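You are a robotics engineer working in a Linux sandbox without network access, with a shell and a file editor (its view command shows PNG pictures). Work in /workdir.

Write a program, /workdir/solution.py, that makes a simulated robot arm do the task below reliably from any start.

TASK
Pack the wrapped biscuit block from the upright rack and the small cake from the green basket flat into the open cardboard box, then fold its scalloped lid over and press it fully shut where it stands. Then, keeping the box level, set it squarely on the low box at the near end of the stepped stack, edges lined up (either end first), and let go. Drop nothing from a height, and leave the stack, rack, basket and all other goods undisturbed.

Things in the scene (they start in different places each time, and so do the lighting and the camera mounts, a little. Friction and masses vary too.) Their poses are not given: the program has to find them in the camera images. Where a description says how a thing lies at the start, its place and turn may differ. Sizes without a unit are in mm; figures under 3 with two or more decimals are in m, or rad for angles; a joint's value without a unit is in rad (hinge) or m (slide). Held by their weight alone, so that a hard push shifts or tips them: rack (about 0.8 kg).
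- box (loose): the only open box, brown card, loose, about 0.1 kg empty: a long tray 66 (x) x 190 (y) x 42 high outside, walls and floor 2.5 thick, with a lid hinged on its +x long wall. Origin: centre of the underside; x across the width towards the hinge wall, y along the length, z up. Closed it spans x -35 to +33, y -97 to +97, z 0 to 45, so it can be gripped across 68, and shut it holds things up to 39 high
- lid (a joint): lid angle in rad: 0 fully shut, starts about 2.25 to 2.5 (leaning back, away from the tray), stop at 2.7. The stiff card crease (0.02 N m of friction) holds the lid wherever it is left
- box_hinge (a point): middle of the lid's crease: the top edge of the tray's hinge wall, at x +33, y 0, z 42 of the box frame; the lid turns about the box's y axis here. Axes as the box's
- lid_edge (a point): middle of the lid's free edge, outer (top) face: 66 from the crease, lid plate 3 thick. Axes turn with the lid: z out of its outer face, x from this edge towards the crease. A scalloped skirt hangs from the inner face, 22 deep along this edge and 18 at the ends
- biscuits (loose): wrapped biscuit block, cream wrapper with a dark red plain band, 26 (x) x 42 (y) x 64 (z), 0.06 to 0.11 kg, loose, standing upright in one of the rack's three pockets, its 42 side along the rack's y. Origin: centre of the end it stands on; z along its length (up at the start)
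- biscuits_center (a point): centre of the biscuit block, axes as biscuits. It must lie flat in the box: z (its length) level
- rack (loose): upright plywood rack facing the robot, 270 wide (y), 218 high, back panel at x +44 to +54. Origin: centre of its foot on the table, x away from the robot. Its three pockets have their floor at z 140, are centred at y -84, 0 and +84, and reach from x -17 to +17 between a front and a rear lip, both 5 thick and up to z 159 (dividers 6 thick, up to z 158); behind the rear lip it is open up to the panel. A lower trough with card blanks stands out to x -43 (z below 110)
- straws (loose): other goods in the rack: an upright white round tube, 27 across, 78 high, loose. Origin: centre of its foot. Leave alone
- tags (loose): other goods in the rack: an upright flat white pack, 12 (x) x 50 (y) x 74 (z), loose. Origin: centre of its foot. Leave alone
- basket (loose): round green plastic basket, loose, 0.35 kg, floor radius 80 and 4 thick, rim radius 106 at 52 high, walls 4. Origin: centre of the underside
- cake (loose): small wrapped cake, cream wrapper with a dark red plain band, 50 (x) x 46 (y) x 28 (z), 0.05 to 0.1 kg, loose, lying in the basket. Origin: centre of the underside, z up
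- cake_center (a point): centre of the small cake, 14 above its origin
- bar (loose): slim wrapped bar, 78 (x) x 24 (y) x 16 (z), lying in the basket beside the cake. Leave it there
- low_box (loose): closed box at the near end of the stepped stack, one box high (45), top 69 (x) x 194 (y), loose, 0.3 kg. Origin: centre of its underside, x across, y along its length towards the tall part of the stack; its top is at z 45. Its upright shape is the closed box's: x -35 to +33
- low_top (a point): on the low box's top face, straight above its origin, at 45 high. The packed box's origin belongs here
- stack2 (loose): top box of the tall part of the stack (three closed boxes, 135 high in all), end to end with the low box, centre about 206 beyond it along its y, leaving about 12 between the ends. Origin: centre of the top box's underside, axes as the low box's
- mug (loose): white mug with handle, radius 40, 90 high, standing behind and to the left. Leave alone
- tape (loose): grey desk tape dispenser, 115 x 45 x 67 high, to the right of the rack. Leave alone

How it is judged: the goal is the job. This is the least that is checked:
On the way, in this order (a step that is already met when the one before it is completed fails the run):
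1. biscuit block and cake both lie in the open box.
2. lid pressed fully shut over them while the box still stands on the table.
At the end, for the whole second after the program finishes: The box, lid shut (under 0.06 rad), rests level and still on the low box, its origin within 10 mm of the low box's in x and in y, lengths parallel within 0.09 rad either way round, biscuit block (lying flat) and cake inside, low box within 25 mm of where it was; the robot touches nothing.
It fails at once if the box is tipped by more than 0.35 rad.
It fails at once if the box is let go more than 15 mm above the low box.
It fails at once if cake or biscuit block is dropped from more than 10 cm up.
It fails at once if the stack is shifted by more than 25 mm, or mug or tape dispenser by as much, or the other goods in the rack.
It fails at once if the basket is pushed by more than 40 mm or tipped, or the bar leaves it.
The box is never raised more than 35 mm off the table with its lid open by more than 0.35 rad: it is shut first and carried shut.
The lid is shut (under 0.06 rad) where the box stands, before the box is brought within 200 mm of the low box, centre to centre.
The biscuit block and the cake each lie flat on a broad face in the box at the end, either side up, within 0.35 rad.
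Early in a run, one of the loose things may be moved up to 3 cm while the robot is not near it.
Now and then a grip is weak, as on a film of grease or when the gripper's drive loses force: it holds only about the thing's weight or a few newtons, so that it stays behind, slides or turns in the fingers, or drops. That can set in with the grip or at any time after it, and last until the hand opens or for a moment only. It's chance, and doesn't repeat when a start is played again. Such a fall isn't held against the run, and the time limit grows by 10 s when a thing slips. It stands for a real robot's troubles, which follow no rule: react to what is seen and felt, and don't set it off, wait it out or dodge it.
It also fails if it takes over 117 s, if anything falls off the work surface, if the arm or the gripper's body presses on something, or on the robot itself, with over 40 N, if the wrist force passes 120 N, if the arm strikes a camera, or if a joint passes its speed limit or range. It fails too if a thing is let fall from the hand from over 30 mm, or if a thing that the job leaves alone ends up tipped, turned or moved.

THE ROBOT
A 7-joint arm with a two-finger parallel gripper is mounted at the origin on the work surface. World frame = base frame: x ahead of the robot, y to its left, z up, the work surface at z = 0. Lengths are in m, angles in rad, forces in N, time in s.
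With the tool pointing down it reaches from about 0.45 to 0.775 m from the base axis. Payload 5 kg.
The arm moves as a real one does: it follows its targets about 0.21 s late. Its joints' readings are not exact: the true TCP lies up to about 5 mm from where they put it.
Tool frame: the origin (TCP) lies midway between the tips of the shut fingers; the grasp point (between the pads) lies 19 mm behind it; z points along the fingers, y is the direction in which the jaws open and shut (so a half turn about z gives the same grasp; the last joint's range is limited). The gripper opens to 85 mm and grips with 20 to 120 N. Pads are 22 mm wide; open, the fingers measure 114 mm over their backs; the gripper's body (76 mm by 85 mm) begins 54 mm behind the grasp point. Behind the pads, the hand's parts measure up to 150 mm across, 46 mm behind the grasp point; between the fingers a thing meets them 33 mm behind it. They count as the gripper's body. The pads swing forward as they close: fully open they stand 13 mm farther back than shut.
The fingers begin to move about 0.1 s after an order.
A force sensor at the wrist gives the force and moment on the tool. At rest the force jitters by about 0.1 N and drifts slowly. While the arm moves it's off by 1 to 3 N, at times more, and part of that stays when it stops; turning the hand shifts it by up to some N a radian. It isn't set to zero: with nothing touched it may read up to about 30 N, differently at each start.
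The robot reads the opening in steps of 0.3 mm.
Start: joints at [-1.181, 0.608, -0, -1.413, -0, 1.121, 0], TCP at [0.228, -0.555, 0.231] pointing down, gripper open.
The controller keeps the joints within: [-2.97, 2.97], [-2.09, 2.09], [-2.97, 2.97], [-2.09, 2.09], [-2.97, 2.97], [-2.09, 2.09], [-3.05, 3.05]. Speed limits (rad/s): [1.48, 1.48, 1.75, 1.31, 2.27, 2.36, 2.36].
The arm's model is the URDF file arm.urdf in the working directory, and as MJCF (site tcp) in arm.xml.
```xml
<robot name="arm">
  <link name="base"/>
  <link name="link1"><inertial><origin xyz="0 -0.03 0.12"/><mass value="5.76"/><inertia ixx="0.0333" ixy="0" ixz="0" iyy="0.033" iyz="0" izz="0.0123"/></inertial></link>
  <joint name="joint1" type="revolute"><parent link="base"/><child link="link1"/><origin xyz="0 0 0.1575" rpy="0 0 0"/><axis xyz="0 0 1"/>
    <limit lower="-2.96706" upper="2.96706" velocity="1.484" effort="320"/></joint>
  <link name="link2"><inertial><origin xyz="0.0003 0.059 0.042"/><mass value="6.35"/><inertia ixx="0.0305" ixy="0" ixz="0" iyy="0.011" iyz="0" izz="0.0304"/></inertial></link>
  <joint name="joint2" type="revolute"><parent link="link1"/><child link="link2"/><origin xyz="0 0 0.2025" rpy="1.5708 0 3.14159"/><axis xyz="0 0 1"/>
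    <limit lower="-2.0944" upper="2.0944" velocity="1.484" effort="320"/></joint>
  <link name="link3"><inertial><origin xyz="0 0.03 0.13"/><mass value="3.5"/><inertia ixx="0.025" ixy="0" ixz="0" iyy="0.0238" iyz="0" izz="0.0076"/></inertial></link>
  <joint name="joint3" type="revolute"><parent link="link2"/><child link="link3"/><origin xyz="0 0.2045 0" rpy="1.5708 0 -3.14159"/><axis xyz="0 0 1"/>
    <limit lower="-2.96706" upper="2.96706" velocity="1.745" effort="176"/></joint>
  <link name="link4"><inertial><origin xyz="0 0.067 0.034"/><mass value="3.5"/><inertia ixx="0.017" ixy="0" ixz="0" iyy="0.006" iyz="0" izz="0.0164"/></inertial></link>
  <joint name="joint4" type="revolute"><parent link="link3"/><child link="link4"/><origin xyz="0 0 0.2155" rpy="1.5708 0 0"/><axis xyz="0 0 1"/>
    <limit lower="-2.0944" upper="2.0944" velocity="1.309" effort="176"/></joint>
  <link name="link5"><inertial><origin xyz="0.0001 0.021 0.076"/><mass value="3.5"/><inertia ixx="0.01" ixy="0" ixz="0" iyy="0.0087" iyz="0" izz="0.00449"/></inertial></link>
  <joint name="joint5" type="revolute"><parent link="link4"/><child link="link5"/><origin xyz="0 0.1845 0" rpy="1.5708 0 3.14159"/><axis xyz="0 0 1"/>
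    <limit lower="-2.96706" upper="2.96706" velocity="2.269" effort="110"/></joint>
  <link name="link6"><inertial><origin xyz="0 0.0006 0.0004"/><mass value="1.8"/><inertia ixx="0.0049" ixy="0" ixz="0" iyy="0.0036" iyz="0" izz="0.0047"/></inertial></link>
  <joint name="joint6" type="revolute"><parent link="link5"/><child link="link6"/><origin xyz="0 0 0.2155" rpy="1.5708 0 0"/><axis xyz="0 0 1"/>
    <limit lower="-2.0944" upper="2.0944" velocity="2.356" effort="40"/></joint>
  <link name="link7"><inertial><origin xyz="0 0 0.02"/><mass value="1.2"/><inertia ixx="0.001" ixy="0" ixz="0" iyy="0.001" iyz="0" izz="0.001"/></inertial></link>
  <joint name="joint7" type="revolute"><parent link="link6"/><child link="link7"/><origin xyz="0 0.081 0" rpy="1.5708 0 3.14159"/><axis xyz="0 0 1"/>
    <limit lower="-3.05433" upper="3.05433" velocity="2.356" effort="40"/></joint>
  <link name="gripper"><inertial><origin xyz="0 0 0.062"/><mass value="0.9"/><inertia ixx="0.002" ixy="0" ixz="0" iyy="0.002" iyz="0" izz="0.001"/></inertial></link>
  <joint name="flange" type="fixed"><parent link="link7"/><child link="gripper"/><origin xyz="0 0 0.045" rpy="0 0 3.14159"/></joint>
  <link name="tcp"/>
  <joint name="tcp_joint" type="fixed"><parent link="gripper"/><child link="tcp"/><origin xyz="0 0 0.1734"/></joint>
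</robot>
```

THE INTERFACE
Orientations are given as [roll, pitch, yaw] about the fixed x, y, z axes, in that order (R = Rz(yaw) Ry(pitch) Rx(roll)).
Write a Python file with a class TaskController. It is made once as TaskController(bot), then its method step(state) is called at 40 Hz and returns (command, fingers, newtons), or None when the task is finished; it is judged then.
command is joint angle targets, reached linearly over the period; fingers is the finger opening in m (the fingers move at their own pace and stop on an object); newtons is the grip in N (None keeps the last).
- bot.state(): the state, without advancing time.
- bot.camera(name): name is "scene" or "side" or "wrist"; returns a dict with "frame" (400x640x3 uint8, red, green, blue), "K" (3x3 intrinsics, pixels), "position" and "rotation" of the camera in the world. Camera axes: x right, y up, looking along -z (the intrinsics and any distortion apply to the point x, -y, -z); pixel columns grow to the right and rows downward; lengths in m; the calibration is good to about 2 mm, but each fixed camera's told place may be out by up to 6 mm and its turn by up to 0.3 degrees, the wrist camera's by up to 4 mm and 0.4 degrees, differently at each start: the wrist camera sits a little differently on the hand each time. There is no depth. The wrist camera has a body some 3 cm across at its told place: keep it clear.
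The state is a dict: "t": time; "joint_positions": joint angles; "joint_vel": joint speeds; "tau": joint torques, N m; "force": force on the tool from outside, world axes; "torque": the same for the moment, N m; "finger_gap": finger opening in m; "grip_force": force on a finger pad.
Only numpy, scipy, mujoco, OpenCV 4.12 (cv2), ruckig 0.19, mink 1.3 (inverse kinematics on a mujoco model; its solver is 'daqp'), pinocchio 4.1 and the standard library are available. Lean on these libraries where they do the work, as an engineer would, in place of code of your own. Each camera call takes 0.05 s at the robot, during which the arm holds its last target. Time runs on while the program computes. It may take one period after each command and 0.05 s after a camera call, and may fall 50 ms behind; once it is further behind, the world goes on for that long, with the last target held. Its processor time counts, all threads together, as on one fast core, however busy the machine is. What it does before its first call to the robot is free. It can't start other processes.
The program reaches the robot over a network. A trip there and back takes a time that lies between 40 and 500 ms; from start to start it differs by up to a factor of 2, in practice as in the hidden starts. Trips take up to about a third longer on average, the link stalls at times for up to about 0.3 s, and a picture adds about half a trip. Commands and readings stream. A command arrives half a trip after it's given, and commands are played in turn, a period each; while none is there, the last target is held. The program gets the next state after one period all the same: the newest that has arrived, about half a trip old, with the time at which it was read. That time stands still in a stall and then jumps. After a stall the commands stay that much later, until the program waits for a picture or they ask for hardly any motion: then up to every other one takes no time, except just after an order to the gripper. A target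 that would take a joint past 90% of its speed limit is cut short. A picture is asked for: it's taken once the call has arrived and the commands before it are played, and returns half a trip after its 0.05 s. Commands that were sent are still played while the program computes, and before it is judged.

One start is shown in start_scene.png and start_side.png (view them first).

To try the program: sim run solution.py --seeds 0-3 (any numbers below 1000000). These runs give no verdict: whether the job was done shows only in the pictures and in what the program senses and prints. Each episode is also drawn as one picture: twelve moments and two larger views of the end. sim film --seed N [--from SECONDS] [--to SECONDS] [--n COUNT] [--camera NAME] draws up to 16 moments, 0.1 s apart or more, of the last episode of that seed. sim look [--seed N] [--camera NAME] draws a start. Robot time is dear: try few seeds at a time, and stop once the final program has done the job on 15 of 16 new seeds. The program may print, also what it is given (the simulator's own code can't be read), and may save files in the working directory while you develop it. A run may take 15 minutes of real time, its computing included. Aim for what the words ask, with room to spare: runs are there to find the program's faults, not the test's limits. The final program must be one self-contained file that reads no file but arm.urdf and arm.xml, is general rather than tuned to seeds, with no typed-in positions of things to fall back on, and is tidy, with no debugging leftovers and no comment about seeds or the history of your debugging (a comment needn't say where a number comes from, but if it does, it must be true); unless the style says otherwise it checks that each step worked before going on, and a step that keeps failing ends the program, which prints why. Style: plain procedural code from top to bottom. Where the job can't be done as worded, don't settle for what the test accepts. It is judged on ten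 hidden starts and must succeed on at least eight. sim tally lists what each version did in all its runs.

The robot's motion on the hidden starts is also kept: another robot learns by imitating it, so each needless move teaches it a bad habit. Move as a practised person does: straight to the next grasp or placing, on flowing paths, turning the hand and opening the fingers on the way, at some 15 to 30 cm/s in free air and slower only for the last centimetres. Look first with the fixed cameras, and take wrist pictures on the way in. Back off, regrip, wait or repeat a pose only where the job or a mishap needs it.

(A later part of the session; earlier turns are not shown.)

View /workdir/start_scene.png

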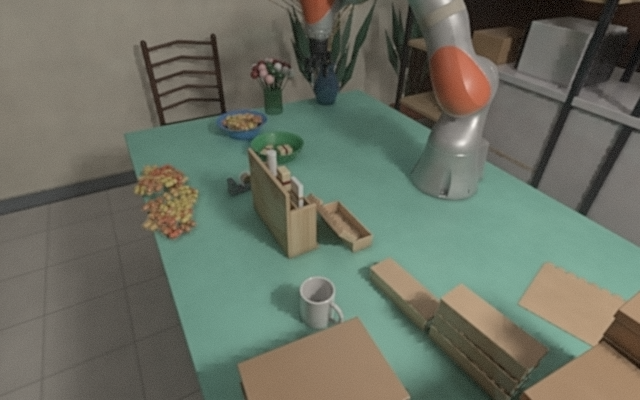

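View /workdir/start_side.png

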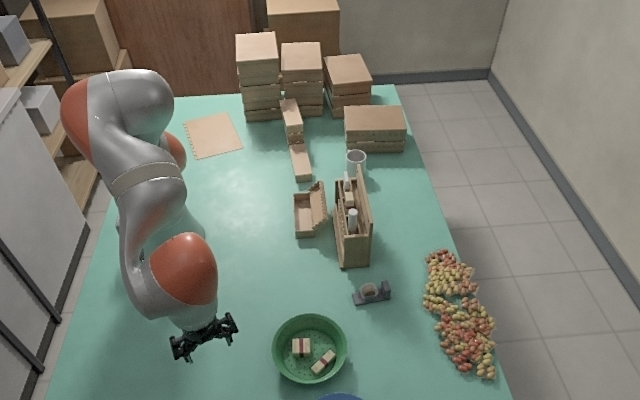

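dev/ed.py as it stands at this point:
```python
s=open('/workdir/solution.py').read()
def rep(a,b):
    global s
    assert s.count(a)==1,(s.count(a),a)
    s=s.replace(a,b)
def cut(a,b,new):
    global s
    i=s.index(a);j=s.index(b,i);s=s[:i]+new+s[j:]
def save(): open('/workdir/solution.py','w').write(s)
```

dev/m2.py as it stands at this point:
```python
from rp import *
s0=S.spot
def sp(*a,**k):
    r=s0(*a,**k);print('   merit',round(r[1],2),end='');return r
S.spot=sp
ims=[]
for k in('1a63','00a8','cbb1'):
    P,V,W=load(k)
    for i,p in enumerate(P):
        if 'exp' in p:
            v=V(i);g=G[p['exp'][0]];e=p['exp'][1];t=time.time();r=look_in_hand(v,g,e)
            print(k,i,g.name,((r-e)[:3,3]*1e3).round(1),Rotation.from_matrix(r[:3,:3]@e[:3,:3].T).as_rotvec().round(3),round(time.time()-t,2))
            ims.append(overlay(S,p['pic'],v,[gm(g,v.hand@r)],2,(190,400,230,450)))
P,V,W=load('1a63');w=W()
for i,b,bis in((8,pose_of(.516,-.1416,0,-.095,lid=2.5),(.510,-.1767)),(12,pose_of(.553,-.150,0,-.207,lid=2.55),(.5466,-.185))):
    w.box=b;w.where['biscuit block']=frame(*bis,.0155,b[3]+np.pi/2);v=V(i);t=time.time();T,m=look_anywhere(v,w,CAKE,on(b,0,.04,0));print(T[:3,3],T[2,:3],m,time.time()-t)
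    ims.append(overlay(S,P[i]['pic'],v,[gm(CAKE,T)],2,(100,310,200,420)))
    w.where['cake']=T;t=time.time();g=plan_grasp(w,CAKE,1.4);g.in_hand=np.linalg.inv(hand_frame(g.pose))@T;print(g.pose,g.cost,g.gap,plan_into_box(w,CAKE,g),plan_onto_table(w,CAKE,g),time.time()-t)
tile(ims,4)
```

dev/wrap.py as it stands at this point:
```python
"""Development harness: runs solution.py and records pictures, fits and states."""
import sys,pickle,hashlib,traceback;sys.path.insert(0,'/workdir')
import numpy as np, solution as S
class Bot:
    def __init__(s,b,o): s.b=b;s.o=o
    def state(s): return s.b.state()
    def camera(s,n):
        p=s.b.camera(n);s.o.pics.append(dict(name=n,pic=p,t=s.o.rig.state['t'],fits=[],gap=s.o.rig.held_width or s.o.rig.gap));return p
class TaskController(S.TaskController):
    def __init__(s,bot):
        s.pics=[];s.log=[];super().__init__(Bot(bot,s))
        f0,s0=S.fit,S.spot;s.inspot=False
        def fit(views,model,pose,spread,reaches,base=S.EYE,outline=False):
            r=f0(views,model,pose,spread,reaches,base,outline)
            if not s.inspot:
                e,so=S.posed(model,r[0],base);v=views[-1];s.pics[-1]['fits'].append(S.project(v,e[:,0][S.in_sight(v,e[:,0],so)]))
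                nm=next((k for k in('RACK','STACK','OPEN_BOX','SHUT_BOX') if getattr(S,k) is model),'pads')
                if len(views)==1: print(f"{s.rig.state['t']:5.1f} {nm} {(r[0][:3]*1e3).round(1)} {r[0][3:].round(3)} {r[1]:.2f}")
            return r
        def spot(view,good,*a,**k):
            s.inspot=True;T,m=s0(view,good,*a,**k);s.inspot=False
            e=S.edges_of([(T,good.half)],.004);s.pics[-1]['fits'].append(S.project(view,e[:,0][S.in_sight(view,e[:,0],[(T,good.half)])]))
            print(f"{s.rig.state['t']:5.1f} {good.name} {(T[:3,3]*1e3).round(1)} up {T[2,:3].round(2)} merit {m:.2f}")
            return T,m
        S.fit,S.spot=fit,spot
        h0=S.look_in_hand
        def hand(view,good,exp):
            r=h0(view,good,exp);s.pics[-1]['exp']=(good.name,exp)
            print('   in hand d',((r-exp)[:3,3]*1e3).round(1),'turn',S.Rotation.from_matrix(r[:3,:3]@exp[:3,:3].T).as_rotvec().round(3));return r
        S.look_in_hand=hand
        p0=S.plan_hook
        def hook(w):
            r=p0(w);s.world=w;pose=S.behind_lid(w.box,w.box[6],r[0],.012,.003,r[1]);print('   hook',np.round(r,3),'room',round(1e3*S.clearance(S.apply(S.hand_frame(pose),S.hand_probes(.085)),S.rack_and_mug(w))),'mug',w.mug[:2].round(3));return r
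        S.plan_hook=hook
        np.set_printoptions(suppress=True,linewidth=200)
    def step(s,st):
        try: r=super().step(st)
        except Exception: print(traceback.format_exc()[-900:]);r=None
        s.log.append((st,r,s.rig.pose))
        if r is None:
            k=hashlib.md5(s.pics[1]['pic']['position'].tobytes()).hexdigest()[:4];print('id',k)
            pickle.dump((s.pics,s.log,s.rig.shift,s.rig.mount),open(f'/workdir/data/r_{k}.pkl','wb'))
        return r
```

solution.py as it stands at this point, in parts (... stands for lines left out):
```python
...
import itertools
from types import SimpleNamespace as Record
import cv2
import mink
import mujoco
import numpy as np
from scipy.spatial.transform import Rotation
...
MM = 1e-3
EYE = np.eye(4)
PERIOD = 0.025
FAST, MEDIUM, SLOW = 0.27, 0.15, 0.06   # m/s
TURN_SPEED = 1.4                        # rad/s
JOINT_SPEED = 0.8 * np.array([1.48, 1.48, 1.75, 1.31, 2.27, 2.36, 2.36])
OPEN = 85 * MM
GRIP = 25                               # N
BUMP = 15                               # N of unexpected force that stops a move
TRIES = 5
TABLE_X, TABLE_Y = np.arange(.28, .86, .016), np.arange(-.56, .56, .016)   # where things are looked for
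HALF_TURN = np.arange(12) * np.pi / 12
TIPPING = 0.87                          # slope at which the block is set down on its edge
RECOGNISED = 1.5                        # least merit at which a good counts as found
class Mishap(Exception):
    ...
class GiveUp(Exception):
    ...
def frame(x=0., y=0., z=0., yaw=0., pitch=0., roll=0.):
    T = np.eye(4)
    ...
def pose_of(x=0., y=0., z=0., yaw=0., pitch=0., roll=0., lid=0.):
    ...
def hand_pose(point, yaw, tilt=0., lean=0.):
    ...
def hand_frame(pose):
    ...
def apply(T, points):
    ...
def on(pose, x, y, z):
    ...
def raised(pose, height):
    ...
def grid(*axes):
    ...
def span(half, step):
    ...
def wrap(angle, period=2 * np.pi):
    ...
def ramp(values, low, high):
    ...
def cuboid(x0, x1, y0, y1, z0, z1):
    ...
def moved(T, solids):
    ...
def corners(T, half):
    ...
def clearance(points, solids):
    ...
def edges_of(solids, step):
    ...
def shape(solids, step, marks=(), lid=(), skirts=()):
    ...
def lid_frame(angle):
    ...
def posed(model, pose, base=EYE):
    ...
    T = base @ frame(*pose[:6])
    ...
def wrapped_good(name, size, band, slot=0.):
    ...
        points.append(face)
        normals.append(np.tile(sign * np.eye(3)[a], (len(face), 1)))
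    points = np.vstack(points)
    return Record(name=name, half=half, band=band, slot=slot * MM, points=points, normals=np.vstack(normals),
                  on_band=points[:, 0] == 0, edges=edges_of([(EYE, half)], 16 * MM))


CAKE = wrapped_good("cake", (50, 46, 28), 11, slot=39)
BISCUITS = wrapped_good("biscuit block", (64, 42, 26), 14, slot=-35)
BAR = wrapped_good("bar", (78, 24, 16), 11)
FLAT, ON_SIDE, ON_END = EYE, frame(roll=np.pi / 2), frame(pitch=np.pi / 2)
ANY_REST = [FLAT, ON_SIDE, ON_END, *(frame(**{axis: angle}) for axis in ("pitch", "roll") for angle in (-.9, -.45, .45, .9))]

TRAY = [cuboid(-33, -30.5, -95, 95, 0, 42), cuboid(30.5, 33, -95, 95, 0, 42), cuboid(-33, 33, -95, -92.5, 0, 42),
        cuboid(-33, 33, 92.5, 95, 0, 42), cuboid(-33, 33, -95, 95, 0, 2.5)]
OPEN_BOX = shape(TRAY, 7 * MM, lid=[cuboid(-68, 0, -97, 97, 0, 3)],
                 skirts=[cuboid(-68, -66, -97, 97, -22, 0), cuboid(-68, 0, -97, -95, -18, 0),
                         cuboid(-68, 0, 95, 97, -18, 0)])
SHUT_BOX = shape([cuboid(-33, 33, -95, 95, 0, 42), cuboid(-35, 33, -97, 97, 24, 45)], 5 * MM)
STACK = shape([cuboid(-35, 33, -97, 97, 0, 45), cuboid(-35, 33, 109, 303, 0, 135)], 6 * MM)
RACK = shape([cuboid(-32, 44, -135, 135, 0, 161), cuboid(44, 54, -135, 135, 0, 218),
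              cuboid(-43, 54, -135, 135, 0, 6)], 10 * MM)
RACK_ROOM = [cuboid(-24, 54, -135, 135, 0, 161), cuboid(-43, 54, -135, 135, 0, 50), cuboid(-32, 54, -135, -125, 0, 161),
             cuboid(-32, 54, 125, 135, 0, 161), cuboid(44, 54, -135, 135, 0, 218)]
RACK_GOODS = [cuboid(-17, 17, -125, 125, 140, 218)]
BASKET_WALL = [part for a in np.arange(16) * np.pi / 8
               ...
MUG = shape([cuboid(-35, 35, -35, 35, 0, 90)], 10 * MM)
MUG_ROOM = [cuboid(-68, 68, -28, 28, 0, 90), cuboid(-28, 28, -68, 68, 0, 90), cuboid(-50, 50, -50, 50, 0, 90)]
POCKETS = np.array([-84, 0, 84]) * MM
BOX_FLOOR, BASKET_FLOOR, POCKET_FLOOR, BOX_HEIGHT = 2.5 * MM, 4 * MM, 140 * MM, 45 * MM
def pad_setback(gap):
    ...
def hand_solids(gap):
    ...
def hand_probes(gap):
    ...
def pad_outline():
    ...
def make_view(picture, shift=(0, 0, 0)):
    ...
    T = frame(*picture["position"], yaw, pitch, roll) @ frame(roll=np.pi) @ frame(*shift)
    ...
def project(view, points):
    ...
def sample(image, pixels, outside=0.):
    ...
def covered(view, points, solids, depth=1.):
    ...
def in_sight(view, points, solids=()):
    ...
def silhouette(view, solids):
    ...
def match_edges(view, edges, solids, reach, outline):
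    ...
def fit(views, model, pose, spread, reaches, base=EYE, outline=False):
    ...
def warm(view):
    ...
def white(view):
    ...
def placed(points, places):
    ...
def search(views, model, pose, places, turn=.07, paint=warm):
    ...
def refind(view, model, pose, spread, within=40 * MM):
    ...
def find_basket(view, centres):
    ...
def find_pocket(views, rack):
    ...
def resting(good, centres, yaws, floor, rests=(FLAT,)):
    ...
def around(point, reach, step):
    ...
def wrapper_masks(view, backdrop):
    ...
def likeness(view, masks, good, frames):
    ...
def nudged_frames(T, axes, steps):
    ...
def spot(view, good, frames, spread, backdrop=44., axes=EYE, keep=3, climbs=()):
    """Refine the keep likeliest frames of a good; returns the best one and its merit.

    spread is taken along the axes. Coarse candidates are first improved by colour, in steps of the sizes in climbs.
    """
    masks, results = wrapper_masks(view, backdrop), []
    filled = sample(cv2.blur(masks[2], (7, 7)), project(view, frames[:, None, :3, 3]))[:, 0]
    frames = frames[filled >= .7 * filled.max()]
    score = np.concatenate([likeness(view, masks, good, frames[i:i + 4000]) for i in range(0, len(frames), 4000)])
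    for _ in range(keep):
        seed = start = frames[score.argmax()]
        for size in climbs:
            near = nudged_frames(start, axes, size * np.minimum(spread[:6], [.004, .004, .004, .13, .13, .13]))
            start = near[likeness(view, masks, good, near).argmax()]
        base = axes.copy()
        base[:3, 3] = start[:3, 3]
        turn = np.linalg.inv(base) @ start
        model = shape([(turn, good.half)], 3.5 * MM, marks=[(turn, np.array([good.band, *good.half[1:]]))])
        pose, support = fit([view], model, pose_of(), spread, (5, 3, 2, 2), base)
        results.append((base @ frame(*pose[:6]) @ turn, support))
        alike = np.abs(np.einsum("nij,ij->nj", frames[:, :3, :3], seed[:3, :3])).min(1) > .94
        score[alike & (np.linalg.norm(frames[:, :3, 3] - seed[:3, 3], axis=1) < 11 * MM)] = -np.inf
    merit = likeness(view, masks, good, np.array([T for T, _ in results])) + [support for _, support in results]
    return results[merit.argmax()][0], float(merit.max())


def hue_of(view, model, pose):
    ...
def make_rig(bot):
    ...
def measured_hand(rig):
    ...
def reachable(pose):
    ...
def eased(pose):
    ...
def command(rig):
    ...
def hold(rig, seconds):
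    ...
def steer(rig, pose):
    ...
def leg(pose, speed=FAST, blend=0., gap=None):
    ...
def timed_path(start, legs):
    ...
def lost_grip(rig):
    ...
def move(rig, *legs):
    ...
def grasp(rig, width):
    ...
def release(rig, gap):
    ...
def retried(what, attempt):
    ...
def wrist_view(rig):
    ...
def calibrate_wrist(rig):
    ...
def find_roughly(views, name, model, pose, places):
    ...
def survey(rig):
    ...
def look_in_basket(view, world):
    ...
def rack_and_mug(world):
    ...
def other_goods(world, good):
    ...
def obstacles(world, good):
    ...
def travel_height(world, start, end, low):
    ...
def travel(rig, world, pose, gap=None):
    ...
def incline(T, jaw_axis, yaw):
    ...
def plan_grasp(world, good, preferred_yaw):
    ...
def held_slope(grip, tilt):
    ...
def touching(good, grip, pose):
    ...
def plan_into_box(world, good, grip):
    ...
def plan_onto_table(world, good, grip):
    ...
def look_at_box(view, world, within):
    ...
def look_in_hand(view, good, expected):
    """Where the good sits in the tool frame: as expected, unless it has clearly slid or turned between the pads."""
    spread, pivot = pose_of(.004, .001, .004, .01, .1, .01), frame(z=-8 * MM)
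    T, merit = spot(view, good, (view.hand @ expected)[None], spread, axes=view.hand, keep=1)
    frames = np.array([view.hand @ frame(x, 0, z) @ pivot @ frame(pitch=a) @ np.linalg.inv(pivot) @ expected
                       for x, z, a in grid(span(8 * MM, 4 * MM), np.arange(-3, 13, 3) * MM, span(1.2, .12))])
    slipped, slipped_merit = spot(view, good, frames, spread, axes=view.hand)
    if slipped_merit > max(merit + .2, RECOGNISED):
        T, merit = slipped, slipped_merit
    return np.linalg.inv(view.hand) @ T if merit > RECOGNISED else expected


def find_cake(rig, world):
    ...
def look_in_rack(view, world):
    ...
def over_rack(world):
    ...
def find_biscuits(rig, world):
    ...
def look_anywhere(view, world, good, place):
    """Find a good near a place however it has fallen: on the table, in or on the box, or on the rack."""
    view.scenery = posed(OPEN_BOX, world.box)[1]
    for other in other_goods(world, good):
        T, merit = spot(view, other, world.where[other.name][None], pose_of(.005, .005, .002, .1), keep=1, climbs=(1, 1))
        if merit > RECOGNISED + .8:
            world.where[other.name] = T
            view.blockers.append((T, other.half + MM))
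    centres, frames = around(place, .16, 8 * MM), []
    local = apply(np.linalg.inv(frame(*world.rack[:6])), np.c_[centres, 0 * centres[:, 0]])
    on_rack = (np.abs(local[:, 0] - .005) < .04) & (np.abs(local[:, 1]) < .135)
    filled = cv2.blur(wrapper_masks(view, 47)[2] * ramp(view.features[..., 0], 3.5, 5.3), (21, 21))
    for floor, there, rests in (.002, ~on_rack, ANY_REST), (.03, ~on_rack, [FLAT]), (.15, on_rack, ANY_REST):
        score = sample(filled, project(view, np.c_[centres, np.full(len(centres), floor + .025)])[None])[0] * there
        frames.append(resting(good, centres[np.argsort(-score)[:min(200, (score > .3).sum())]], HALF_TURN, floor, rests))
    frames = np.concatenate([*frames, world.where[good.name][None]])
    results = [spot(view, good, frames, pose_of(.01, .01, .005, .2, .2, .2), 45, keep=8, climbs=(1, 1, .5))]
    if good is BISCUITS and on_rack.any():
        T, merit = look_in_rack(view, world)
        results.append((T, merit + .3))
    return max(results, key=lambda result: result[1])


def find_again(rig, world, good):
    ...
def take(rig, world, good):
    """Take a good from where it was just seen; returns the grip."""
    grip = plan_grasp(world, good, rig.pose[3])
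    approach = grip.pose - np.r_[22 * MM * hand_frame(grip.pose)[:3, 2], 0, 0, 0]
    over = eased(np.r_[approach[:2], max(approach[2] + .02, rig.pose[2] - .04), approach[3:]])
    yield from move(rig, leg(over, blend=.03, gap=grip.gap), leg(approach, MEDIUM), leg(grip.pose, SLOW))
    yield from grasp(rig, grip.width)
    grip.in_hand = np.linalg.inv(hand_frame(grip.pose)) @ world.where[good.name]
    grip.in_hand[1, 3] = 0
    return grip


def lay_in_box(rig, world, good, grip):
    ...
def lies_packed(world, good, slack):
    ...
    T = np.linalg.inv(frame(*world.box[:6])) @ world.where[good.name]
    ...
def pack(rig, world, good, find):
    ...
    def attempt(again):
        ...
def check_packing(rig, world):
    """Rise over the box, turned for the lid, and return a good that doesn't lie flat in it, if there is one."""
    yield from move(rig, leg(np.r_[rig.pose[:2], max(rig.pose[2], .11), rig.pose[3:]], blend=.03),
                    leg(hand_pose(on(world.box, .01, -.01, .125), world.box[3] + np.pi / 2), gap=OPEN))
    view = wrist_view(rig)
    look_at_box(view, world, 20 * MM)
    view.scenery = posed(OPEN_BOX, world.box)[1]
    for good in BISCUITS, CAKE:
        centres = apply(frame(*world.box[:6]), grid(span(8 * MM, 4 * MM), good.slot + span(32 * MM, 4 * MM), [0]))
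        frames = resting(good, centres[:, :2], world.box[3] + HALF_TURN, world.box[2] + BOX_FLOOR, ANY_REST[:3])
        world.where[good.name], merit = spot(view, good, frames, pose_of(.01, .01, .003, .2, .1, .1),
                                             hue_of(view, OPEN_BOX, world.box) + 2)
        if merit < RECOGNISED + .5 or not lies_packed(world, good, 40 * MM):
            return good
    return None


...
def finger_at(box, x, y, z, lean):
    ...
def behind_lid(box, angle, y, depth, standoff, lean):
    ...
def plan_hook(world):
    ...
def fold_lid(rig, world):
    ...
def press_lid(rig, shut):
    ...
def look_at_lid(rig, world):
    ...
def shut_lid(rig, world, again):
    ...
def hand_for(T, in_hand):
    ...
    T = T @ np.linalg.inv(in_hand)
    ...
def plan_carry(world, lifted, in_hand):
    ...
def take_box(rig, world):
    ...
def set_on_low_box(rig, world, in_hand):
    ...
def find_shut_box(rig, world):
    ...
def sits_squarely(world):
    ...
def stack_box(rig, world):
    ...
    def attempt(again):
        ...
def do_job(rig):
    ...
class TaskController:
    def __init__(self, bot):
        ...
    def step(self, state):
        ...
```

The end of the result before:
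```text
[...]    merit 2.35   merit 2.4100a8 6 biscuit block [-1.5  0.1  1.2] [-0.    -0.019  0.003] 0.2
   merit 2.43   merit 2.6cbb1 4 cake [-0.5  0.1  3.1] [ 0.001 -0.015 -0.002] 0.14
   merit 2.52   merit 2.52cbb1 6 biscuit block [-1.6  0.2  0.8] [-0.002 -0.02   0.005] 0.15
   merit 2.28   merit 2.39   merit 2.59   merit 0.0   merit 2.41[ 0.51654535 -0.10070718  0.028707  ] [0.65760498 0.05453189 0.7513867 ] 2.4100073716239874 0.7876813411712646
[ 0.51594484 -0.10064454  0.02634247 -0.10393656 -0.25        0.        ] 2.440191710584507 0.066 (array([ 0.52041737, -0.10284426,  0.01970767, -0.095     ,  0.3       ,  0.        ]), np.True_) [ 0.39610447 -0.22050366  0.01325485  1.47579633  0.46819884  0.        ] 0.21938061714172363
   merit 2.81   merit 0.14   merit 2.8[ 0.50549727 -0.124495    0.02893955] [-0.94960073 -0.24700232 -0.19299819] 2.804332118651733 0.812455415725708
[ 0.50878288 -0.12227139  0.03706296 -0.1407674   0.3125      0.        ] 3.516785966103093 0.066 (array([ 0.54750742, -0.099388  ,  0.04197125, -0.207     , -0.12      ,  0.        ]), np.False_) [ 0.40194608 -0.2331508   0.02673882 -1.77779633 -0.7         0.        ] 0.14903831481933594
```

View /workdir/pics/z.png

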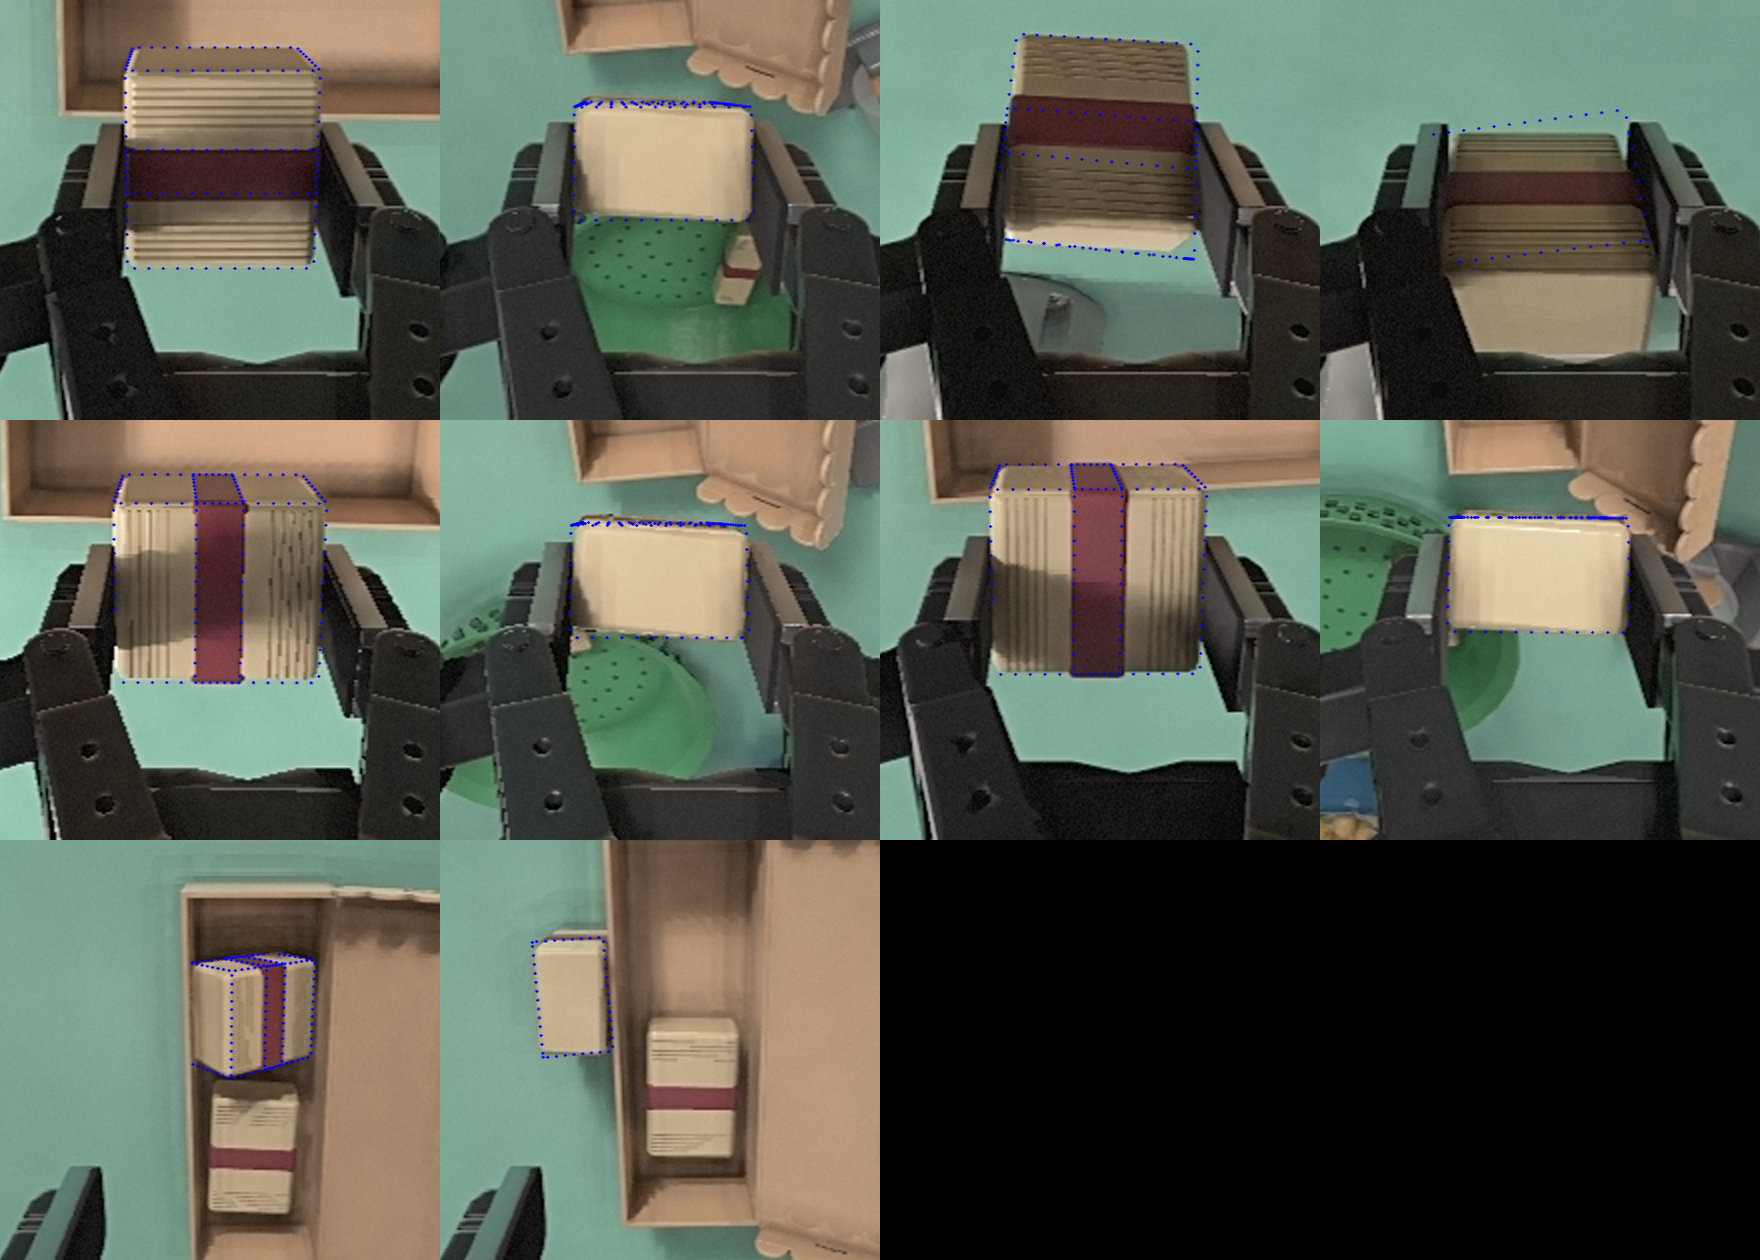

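```bash
cd /workdir; python - <<'E'
import sys;sys.path.insert(0,'dev')
from ed import *
rep('''        model = shape([(turn, good.half)], 3.5 * MM, marks=[(turn, np.array([good.band, *good.half[1:]]))])
''','''        model = shape([(turn, good.half - ROUNDING)], 3.5 * MM, marks=[(turn, np.r_[good.band, good.half[1:] - ROUNDING])])
''')
rep('''CAKE = wrapped_good("cake", (50, 46, 28), 11,''','''ROUNDING = 0.6 * MM   # the wrappers' rounded edges show this far inside their size
CAKE = wrapped_good("cake", (50, 46, 28), 12,''')
rep('''ANY_REST = [FLAT, ON_SIDE, ON_END, *(frame(**{axis: angle}) for axis in ("pitch", "roll") for angle in (-.9, -.45, .45, .9))]''',
'''LEVEL = [FLAT, ON_SIDE, ON_END]
LEANING = [frame(pitch=a * on_end, roll=a * (not on_end)) for a in (-.9, -.45, .45, .9) for on_end in (True, False)]''')
rep("ANY_REST[:3]","LEVEL")
cut("    centres, frames = around(place, .16, 8 * MM), []","    if good is BISCUITS and on_rack",'''    centres, results = around(place, .16, 8 * MM), []
    local = apply(np.linalg.inv(frame(*world.rack[:6])), np.c_[centres, 0 * centres[:, 0]])
    on_rack = (np.abs(local[:, 0] - .005) < .04) & (np.abs(local[:, 1]) < .135)
    filled = cv2.blur(wrapper_masks(view, 47)[2] * ramp(view.features[..., 0], 3.5, 5.3), (21, 21))
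    for floor, there, rests in ((.002, ~on_rack, LEVEL), (.002, ~on_rack, LEANING), (.025, ~on_rack, LEVEL + LEANING),
                                (.15, on_rack, LEVEL + LEANING)):
        score = sample(filled, project(view, np.c_[centres, np.full(len(centres), floor + .025)])[None])[0] * there
        likely = centres[np.argsort(-score)[:min(160, (score > .3).sum())]]
        if len(likely):
            level = rests is LEVEL
            spread = pose_of(.01, .01, .002, .2, .003, .003) if level else pose_of(.01, .01, .005, .2, .2, .2)
            T, merit = spot(view, good, resting(good, likely, HALF_TURN, floor, rests), spread, 45, climbs=(1, 1, .5))
            results.append((T, merit + .25 * level))
''')
rep("    return max(results, key=lambda result: result[1])\n\n\ndef find_again","    return max(results, key=lambda result: result[1], default=(None, 0))\n\n\ndef find_again")
rep('''    return np.linalg.inv(view.hand) @ T if merit > RECOGNISED else expected
''','''    seen = np.linalg.inv(view.hand) @ T
    shifted = np.abs(corners(seen, good.half) - corners(expected, good.half)).max() > 3 * MM
    return seen if shifted and merit > RECOGNISED else expected
''')
rep('''    grip.in_hand[1, 3] = 0
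''','''    # Closing has centred the good and squared it with the pads.
    jaws = grip.in_hand[:3, grip.jaw_axis]
    squaring = Rotation.align_vectors([[0, np.sign(jaws[1]), 0]], [jaws])[0]
    grip.in_hand[:3, :3], grip.in_hand[1, 3] = squaring.as_matrix() @ grip.in_hand[:3, :3], 0
''')
rep("grid(span(8 * MM, 4 * MM), np.arange(-3, 13, 3) * MM, span(1.2, .12))])","grid(span(8 * MM, 4 * MM), np.arange(-6, 13, 3) * MM, span(1.2, .15))])")
rep("slipped, slipped_merit = spot(view, good, frames, spread, axes=view.hand)\n    if slipped_merit > max(merit + .2, RECOGNISED):\n        T, merit = slipped, slipped_merit","slipped, slipped_merit = spot(view, good, frames, spread, axes=view.hand, keep=2)\n    if slipped_merit > merit + .25:\n        T, merit = slipped, slipped_merit")
save()
E
python dev/m2.py | cut -c1-220; sed -i 's/if len(views)==1: print/if len(views)==1 and nm!="pads": print/; s/^            print(f"{s.rig.state\[.t.\]:5.1f} {good.name}/            if view.K[0,0]<320 and good is not S.BAR: print(f"{s.rig.state["t"]:5.1f} {good.name}/' dev/wrap.py; sim run dev/wrap.py --seeds 0,4,7,8
```

```text
   merit 2.38   merit 2.481a63 4 cake [0. 0. 0.] [0. 0. 0.] 0.2
   merit 2.54   merit 2.511a63 6 biscuit block [0. 0. 0.] [0. 0. 0.] 0.19
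   merit 1.89   merit 2.341a63 9 cake [3.8 0.7 1.6] [ 0.002  0.204 -0.001] 0.15
   merit 0.69   merit 1.851a63 10 cake [-9.7 -0.  -1.2] [-0.    -1.205 -0.   ] 0.2
   merit 2.44   merit 2.5200a8 4 cake [0. 0. 0.] [0. 0. 0.] 0.15
   merit 2.43   merit 2.4300a8 6 biscuit block [0. 0. 0.] [0. 0. 0.] 0.12
   merit 2.52   merit 2.56cbb1 4 cake [0. 0. 0.] [0. 0. 0.] 0.17
   merit 2.67   merit 2.67cbb1 6 biscuit block [0. 0. 0.] [0. 0. 0.] 0.17
   merit 2.29   merit 2.4   merit 2.63   merit 0.0   merit 1.59   merit 2.36   merit 2.38[ 0.51629096 -0.09662514  0.04065292] [0.66777882 0.12688485 0.73346553] 2.3812517218091918 1.2610883712768555
[ 0.51568978 -0.09656937  0.03828839 -0.09249591 -0.25        0.        ] 3.00757467744692 0.066 (array([ 0.52041737, -0.10284426,  0.02140712, -0.095     ,  0.3       ,  0.        ]), np.False_) [ 0.39610782 -0.22046843
   merit 2.89   merit 0.14   merit 2.17   merit 2.11   merit 3.0   merit 1.23[ 0.50948798 -0.12072967  0.04718908] [-0.93493846  0.29677086  0.19446626] 2.999072865675386 1.2103939056396484
[ 0.51300711 -0.11812725  0.05515119 -0.18189314  0.3125      0.        ] 3.9560600542730384 0.066 (array([ 0.54784496, -0.09751407,  0.04247709, -0.207     , -0.12      ,  0.        ]), np.False_) [ 0.40387825 -0.233211
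seed 0: ran (31.82 s, 0.57 s of it while the program computed)
  peaks (forces smoothed over 0.04 s; joint_speed as a share of its limit): {'wrist_N': 11.23, 'joint_speed': 0.54}
  printed:
      2.7 cake [ 495.6 -423.2   18.1] up [0. 0. 1.] merit 2.92
      6.9 cake [ 513.9 -103.7  143.7] up [-0.02 -0.    1.  ] merit 2.42
      6.9 cake [ 514.3 -103.5  146.5] up [-0.46  0.    0.89] merit 2.46
       in hand d [0. 0. 0.] turn [0. 0. 0.]
      6.9 OPEN_BOX [ 517.6 -139.8   -0.6] [-0.103  0.     0.     2.436] 0.94
     10.7 RACK [682.4  10.9   0.2] [0.143 0.    0.    0.   ] 0.83
     10.7 biscuit block [693.5 -72.4 172.1] up [-1.  0.  0.] merit 2.09
     14.7 biscuit block [ 518.6 -182.7  159.9] up [-0.77 -0.   -0.63] merit 2.68
     14.7 biscuit block [ 518.7 -181.6  161.1] up [-0.77 -0.   -0.64] merit 2.70
       in hand d [0. 0. 0.] turn [0. 0. 0.]
     14.7 OPEN_BOX [ 517.4 -141.5    0.1] [-0.103  0.     0.     2.46 ] 0.90
     17.5 OPEN_BOX [ 517.8 -141.7    0.1] [-0.103  0.     0.     2.499] 0.83
     17.5 biscuit block [ 509.6 -175.5   15.4] up [-0.03 -0.01  1.  ] merit 2.91
     17.5 cake [ 521.5 -100.8   17.8] up [-0.02  0.01  1.  ] merit 2.97
       hook [0. 0.] room 29 mug [0.72  0.234]
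    press 0.3670513624827315 0.3499999999999996
     22.5 SHUT_BOX [ 517.4 -142.     1.2] [-0.102  0.     0.     0.   ] 1.00
     26.2 SHUT_BOX [ 0.  -0.3 -0.6] [-0.001  0.    -0.     0.   ] 0.71
     26.2 STACK [471.2 228.9  -0. ] [0.198 0.    0.    0.   ] 0.65
     29.9 SHUT_BOX [470.8 229.   46.8] [0.199 0.    0.    0.   ] 0.93
    final [-0.43980116  0.19013627  1.79261006] 0.0008691877204412557
    The packed box stands on the low box.
    id 1a63
seed 4: ran (31.47 s, 0.99 s of it while the program computed)
  peaks (forces smoothed over 0.04 s; joint_speed as a share of its limit): {'wrist_N': 29.72, 'joint_speed': 0.56}
  printed:
      3.0 cake [ 387.7 -227.5   18. ] up [0. 0. 1.] merit 2.80
      7.3 cake [532.5  95.9 140.5] up [-0.01  0.    1.  ] merit 2.32
      7.3 cake [533.5  96.1 143.1] up [ 0.33 -0.    0.95] merit 2.45
       in hand d [0. 0. 0.] turn [0. 0. 0.]
      7.3 OPEN_BOX [564.7  71.7   0.1] [0.131 0.    0.    2.383] 0.60
     11.0 RACK [684.3 126.4  -0. ] [0.211 0.    0.    0.   ] 0.44
     11.0 biscuit block [704.7  45.2 171.9] up [-1.  0.  0.] merit 1.47
     14.9 biscuit block [572.5  15.1 162. ] up [-0.78 -0.   -0.62] merit 2.67
     14.9 biscuit block [572.4  15.8 163.6] up [-0.77 -0.   -0.64] merit 2.78
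       in hand d [-1.  -0.2 -2.9] turn [-0.     0.007 -0.002]
     14.9 OPEN_BOX [565.4  70.7   0.5] [0.13  0.    0.    2.398] 0.64
     17.7 OPEN_BOX [565.7  70.6   0.3] [0.128 0.    0.    2.398] 0.68
     17.7 biscuit block [566.8  33.2  15.7] up [-0.02  0.    1.  ] merit 2.92
     17.7 cake [559.8 110.3  17.3] up [-0.02  0.01  1.  ] merit 2.98
       hook [-0.05  0.3 ] room 1 mug [0.828 0.152]
    press 0.2593217307460677 0.3874999999999996
     22.9 SHUT_BOX [565.3  70.4   1.5] [0.122 0.    0.    0.   ] 1.00
     26.3 SHUT_BOX [-0.  -0.2 -0.6] [ 0.    -0.    -0.002  0.   ] 0.68
     26.3 STACK [424.7 361.2  -0. ] [0.486 0.    0.    0.   ] 0.50
     29.7 SHUT_BOX [409.6 389.8  47.2] [0.487 0.    0.    0.   ] 0.71
     29.7 SHUT_BOX [433.1 370.7  -0. ] [0.487 0.    0.    0.   ] 0.40
     29.7 SHUT_BOX [424.6 361.4  47.4] [0.487 0.    0.003 0.   ] 0.89
    final [0.058195   0.24123558 2.39980941] 0.0008760303156107319
    The packed box stands on the low box.
    id d0b9
seed 7: ran (33.38 s, 0.56 s of it while the program computed)
  peaks (forces smoothed over 0.04 s; joint_speed as a share of its limit): {'wrist_N': 60.47, 'joint_speed': 0.5}
  printed:
      3.4 cake [ 545.5 -307.3   18. ] up [0. 0. 1.] merit 2.94
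      7.4 cake [455.4 -77.7 143.5] up [-0.03 -0.    1.  ] merit 2.63
      7.4 cake [458.  -78.  146.7] up [-0.33 -0.    0.94] merit 2.59
       in hand d [0. 0. 0.] turn [0. 0. 0.]
      7.4 OPEN_BOX [ 433.1 -106.7   -0.3] [-0.061  0.     0.     2.37 ] 1.00
     11.4 RACK [586.6  41.8  -0.3] [0.186 0.    0.    0.   ] 0.88
     11.4 biscuit block [586.2  42.9 171.6] up [-1.  0.  0.] merit 2.49
     15.7 biscuit block [ 433.2 -142.   157.8] up [-0.78 -0.   -0.63] merit 2.70
     15.7 biscuit block [ 432.9 -144.3  161.7] up [-0.68 -0.   -0.74] merit 2.70
       in hand d [0. 0. 0.] turn [0. 0. 0.]
     15.7 OPEN_BOX [ 436.4 -109.2   -1. ] [-0.06   0.     0.     2.339] 0.95
     18.8 OPEN_BOX [ 436.9 -108.3   -0.3] [-0.061  0.     0.     2.321] 0.86
     18.8 biscuit block [ 432.  -141.9   15.2] up [-0.01 -0.    1.  ] merit 2.92
     18.8 cake [436.7 -68.2  16.1] up [-0.   -0.03  1.  ] merit 2.95
       hook [0. 0.] room 25 mug [0.692 0.266]
    press 0.3275715953182448 0.4624999999999996
     23.7 SHUT_BOX [ 437.2 -108.6    0.9] [-0.061  0.     0.     0.   ] 1.00
     27.9 SHUT_BOX [-0.1 -0.4 -0.6] [ 0.    -0.    -0.004  0.   ] 0.66
     27.9 STACK [445.5 361.4   0.1] [-0.178  0.     0.     0.   ] 0.70
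     31.6 SHUT_BOX [445.5 361.3  47. ] [-0.176  0.     0.     0.   ] 0.91
    final [ 0.0501268  -0.11023444  1.92202644] 0.0011416935611649748
    The packed box stands on the low box.
    id c525
seed 8: ran (34.48 s, 0.73 s of it while the program computed)
  peaks (forces smoothed over 0.04 s; joint_speed as a share of its limit): {'wrist_N': 19.13, 'joint_speed': 0.58}
  printed:
      3.2 cake [ 478.5 -341.7   18.2] up [0. 0. 1.] merit 2.92
      8.0 cake [503.7  33.1 140.7] up [-0.01  0.    1.  ] merit 2.55
      8.0 cake [504.9  33.1 145.5] up [ 0.4  -0.    0.92] merit 2.48
       in hand d [0. 0. 0.] turn [0. 0. 0.]
      8.0 OPEN_BOX [517.3  21.3   0. ] [-0.024  0.     0.     2.43 ] 0.51
     12.1 RACK [631.7 -16.8  -0.5] [-0.212  0.     0.     0.   ] 0.67
     12.1 biscuit block [613.7 -97.9 171.5] up [-1.  0.  0.] merit 2.11
     16.5 biscuit block [512.2 -40.3 159.3] up [-0.77  0.   -0.64] merit 2.78
     16.5 biscuit block [512.1 -41.5 164.1] up [-0.68 -0.   -0.74] merit 2.66
       in hand d [0. 0. 0.] turn [0. 0. 0.]
     16.5 OPEN_BOX [518.8  20.3   0.1] [-0.018  0.     0.     2.43 ] 0.57
     19.6 OPEN_BOX [518.8  20.7   0.1] [-0.023  0.     0.     2.43 ] 0.68
     19.6 biscuit block [513.7 -14.3  14.8] up [-0.03 -0.01  1.  ] merit 2.95
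     19.6 cake [519.6  61.1  17.6] up [0. 0. 1.] merit 2.97
       hook [0.075 0.3  ] room 1 mug [0.706 0.302]
    press 0.1761206262272108 0.6124999999999995
     25.2 SHUT_BOX [515.2  17.8   0.7] [0. 0. 0. 0.] 1.00
     29.0 SHUT_BOX [ 0.1 -0.2 -1.2] [-0.     0.     0.001  0.   ] 0.71
     29.0 STACK [487.1 368.9  -0. ] [0.478 0.    0.    0.   ] 0.85
     32.6 SHUT_BOX [487.3 369.   46.7] [0.477 0.    0.    0.   ] 0.91
    final [0.25175343 0.04819162 1.73734337] -0.00046338093905995414
    The packed box stands on the low box.
    id 4bc2
seed 0 drawn, picture: /workdir/pics/film_26_0.png
seed 4 drawn, picture: /workdir/pics/film_26_4.png
seed 7 drawn, picture: /workdir/pics/film_26_7.png
seed 8 drawn, picture: /workdir/pics/film_26_8.png
4 run
```

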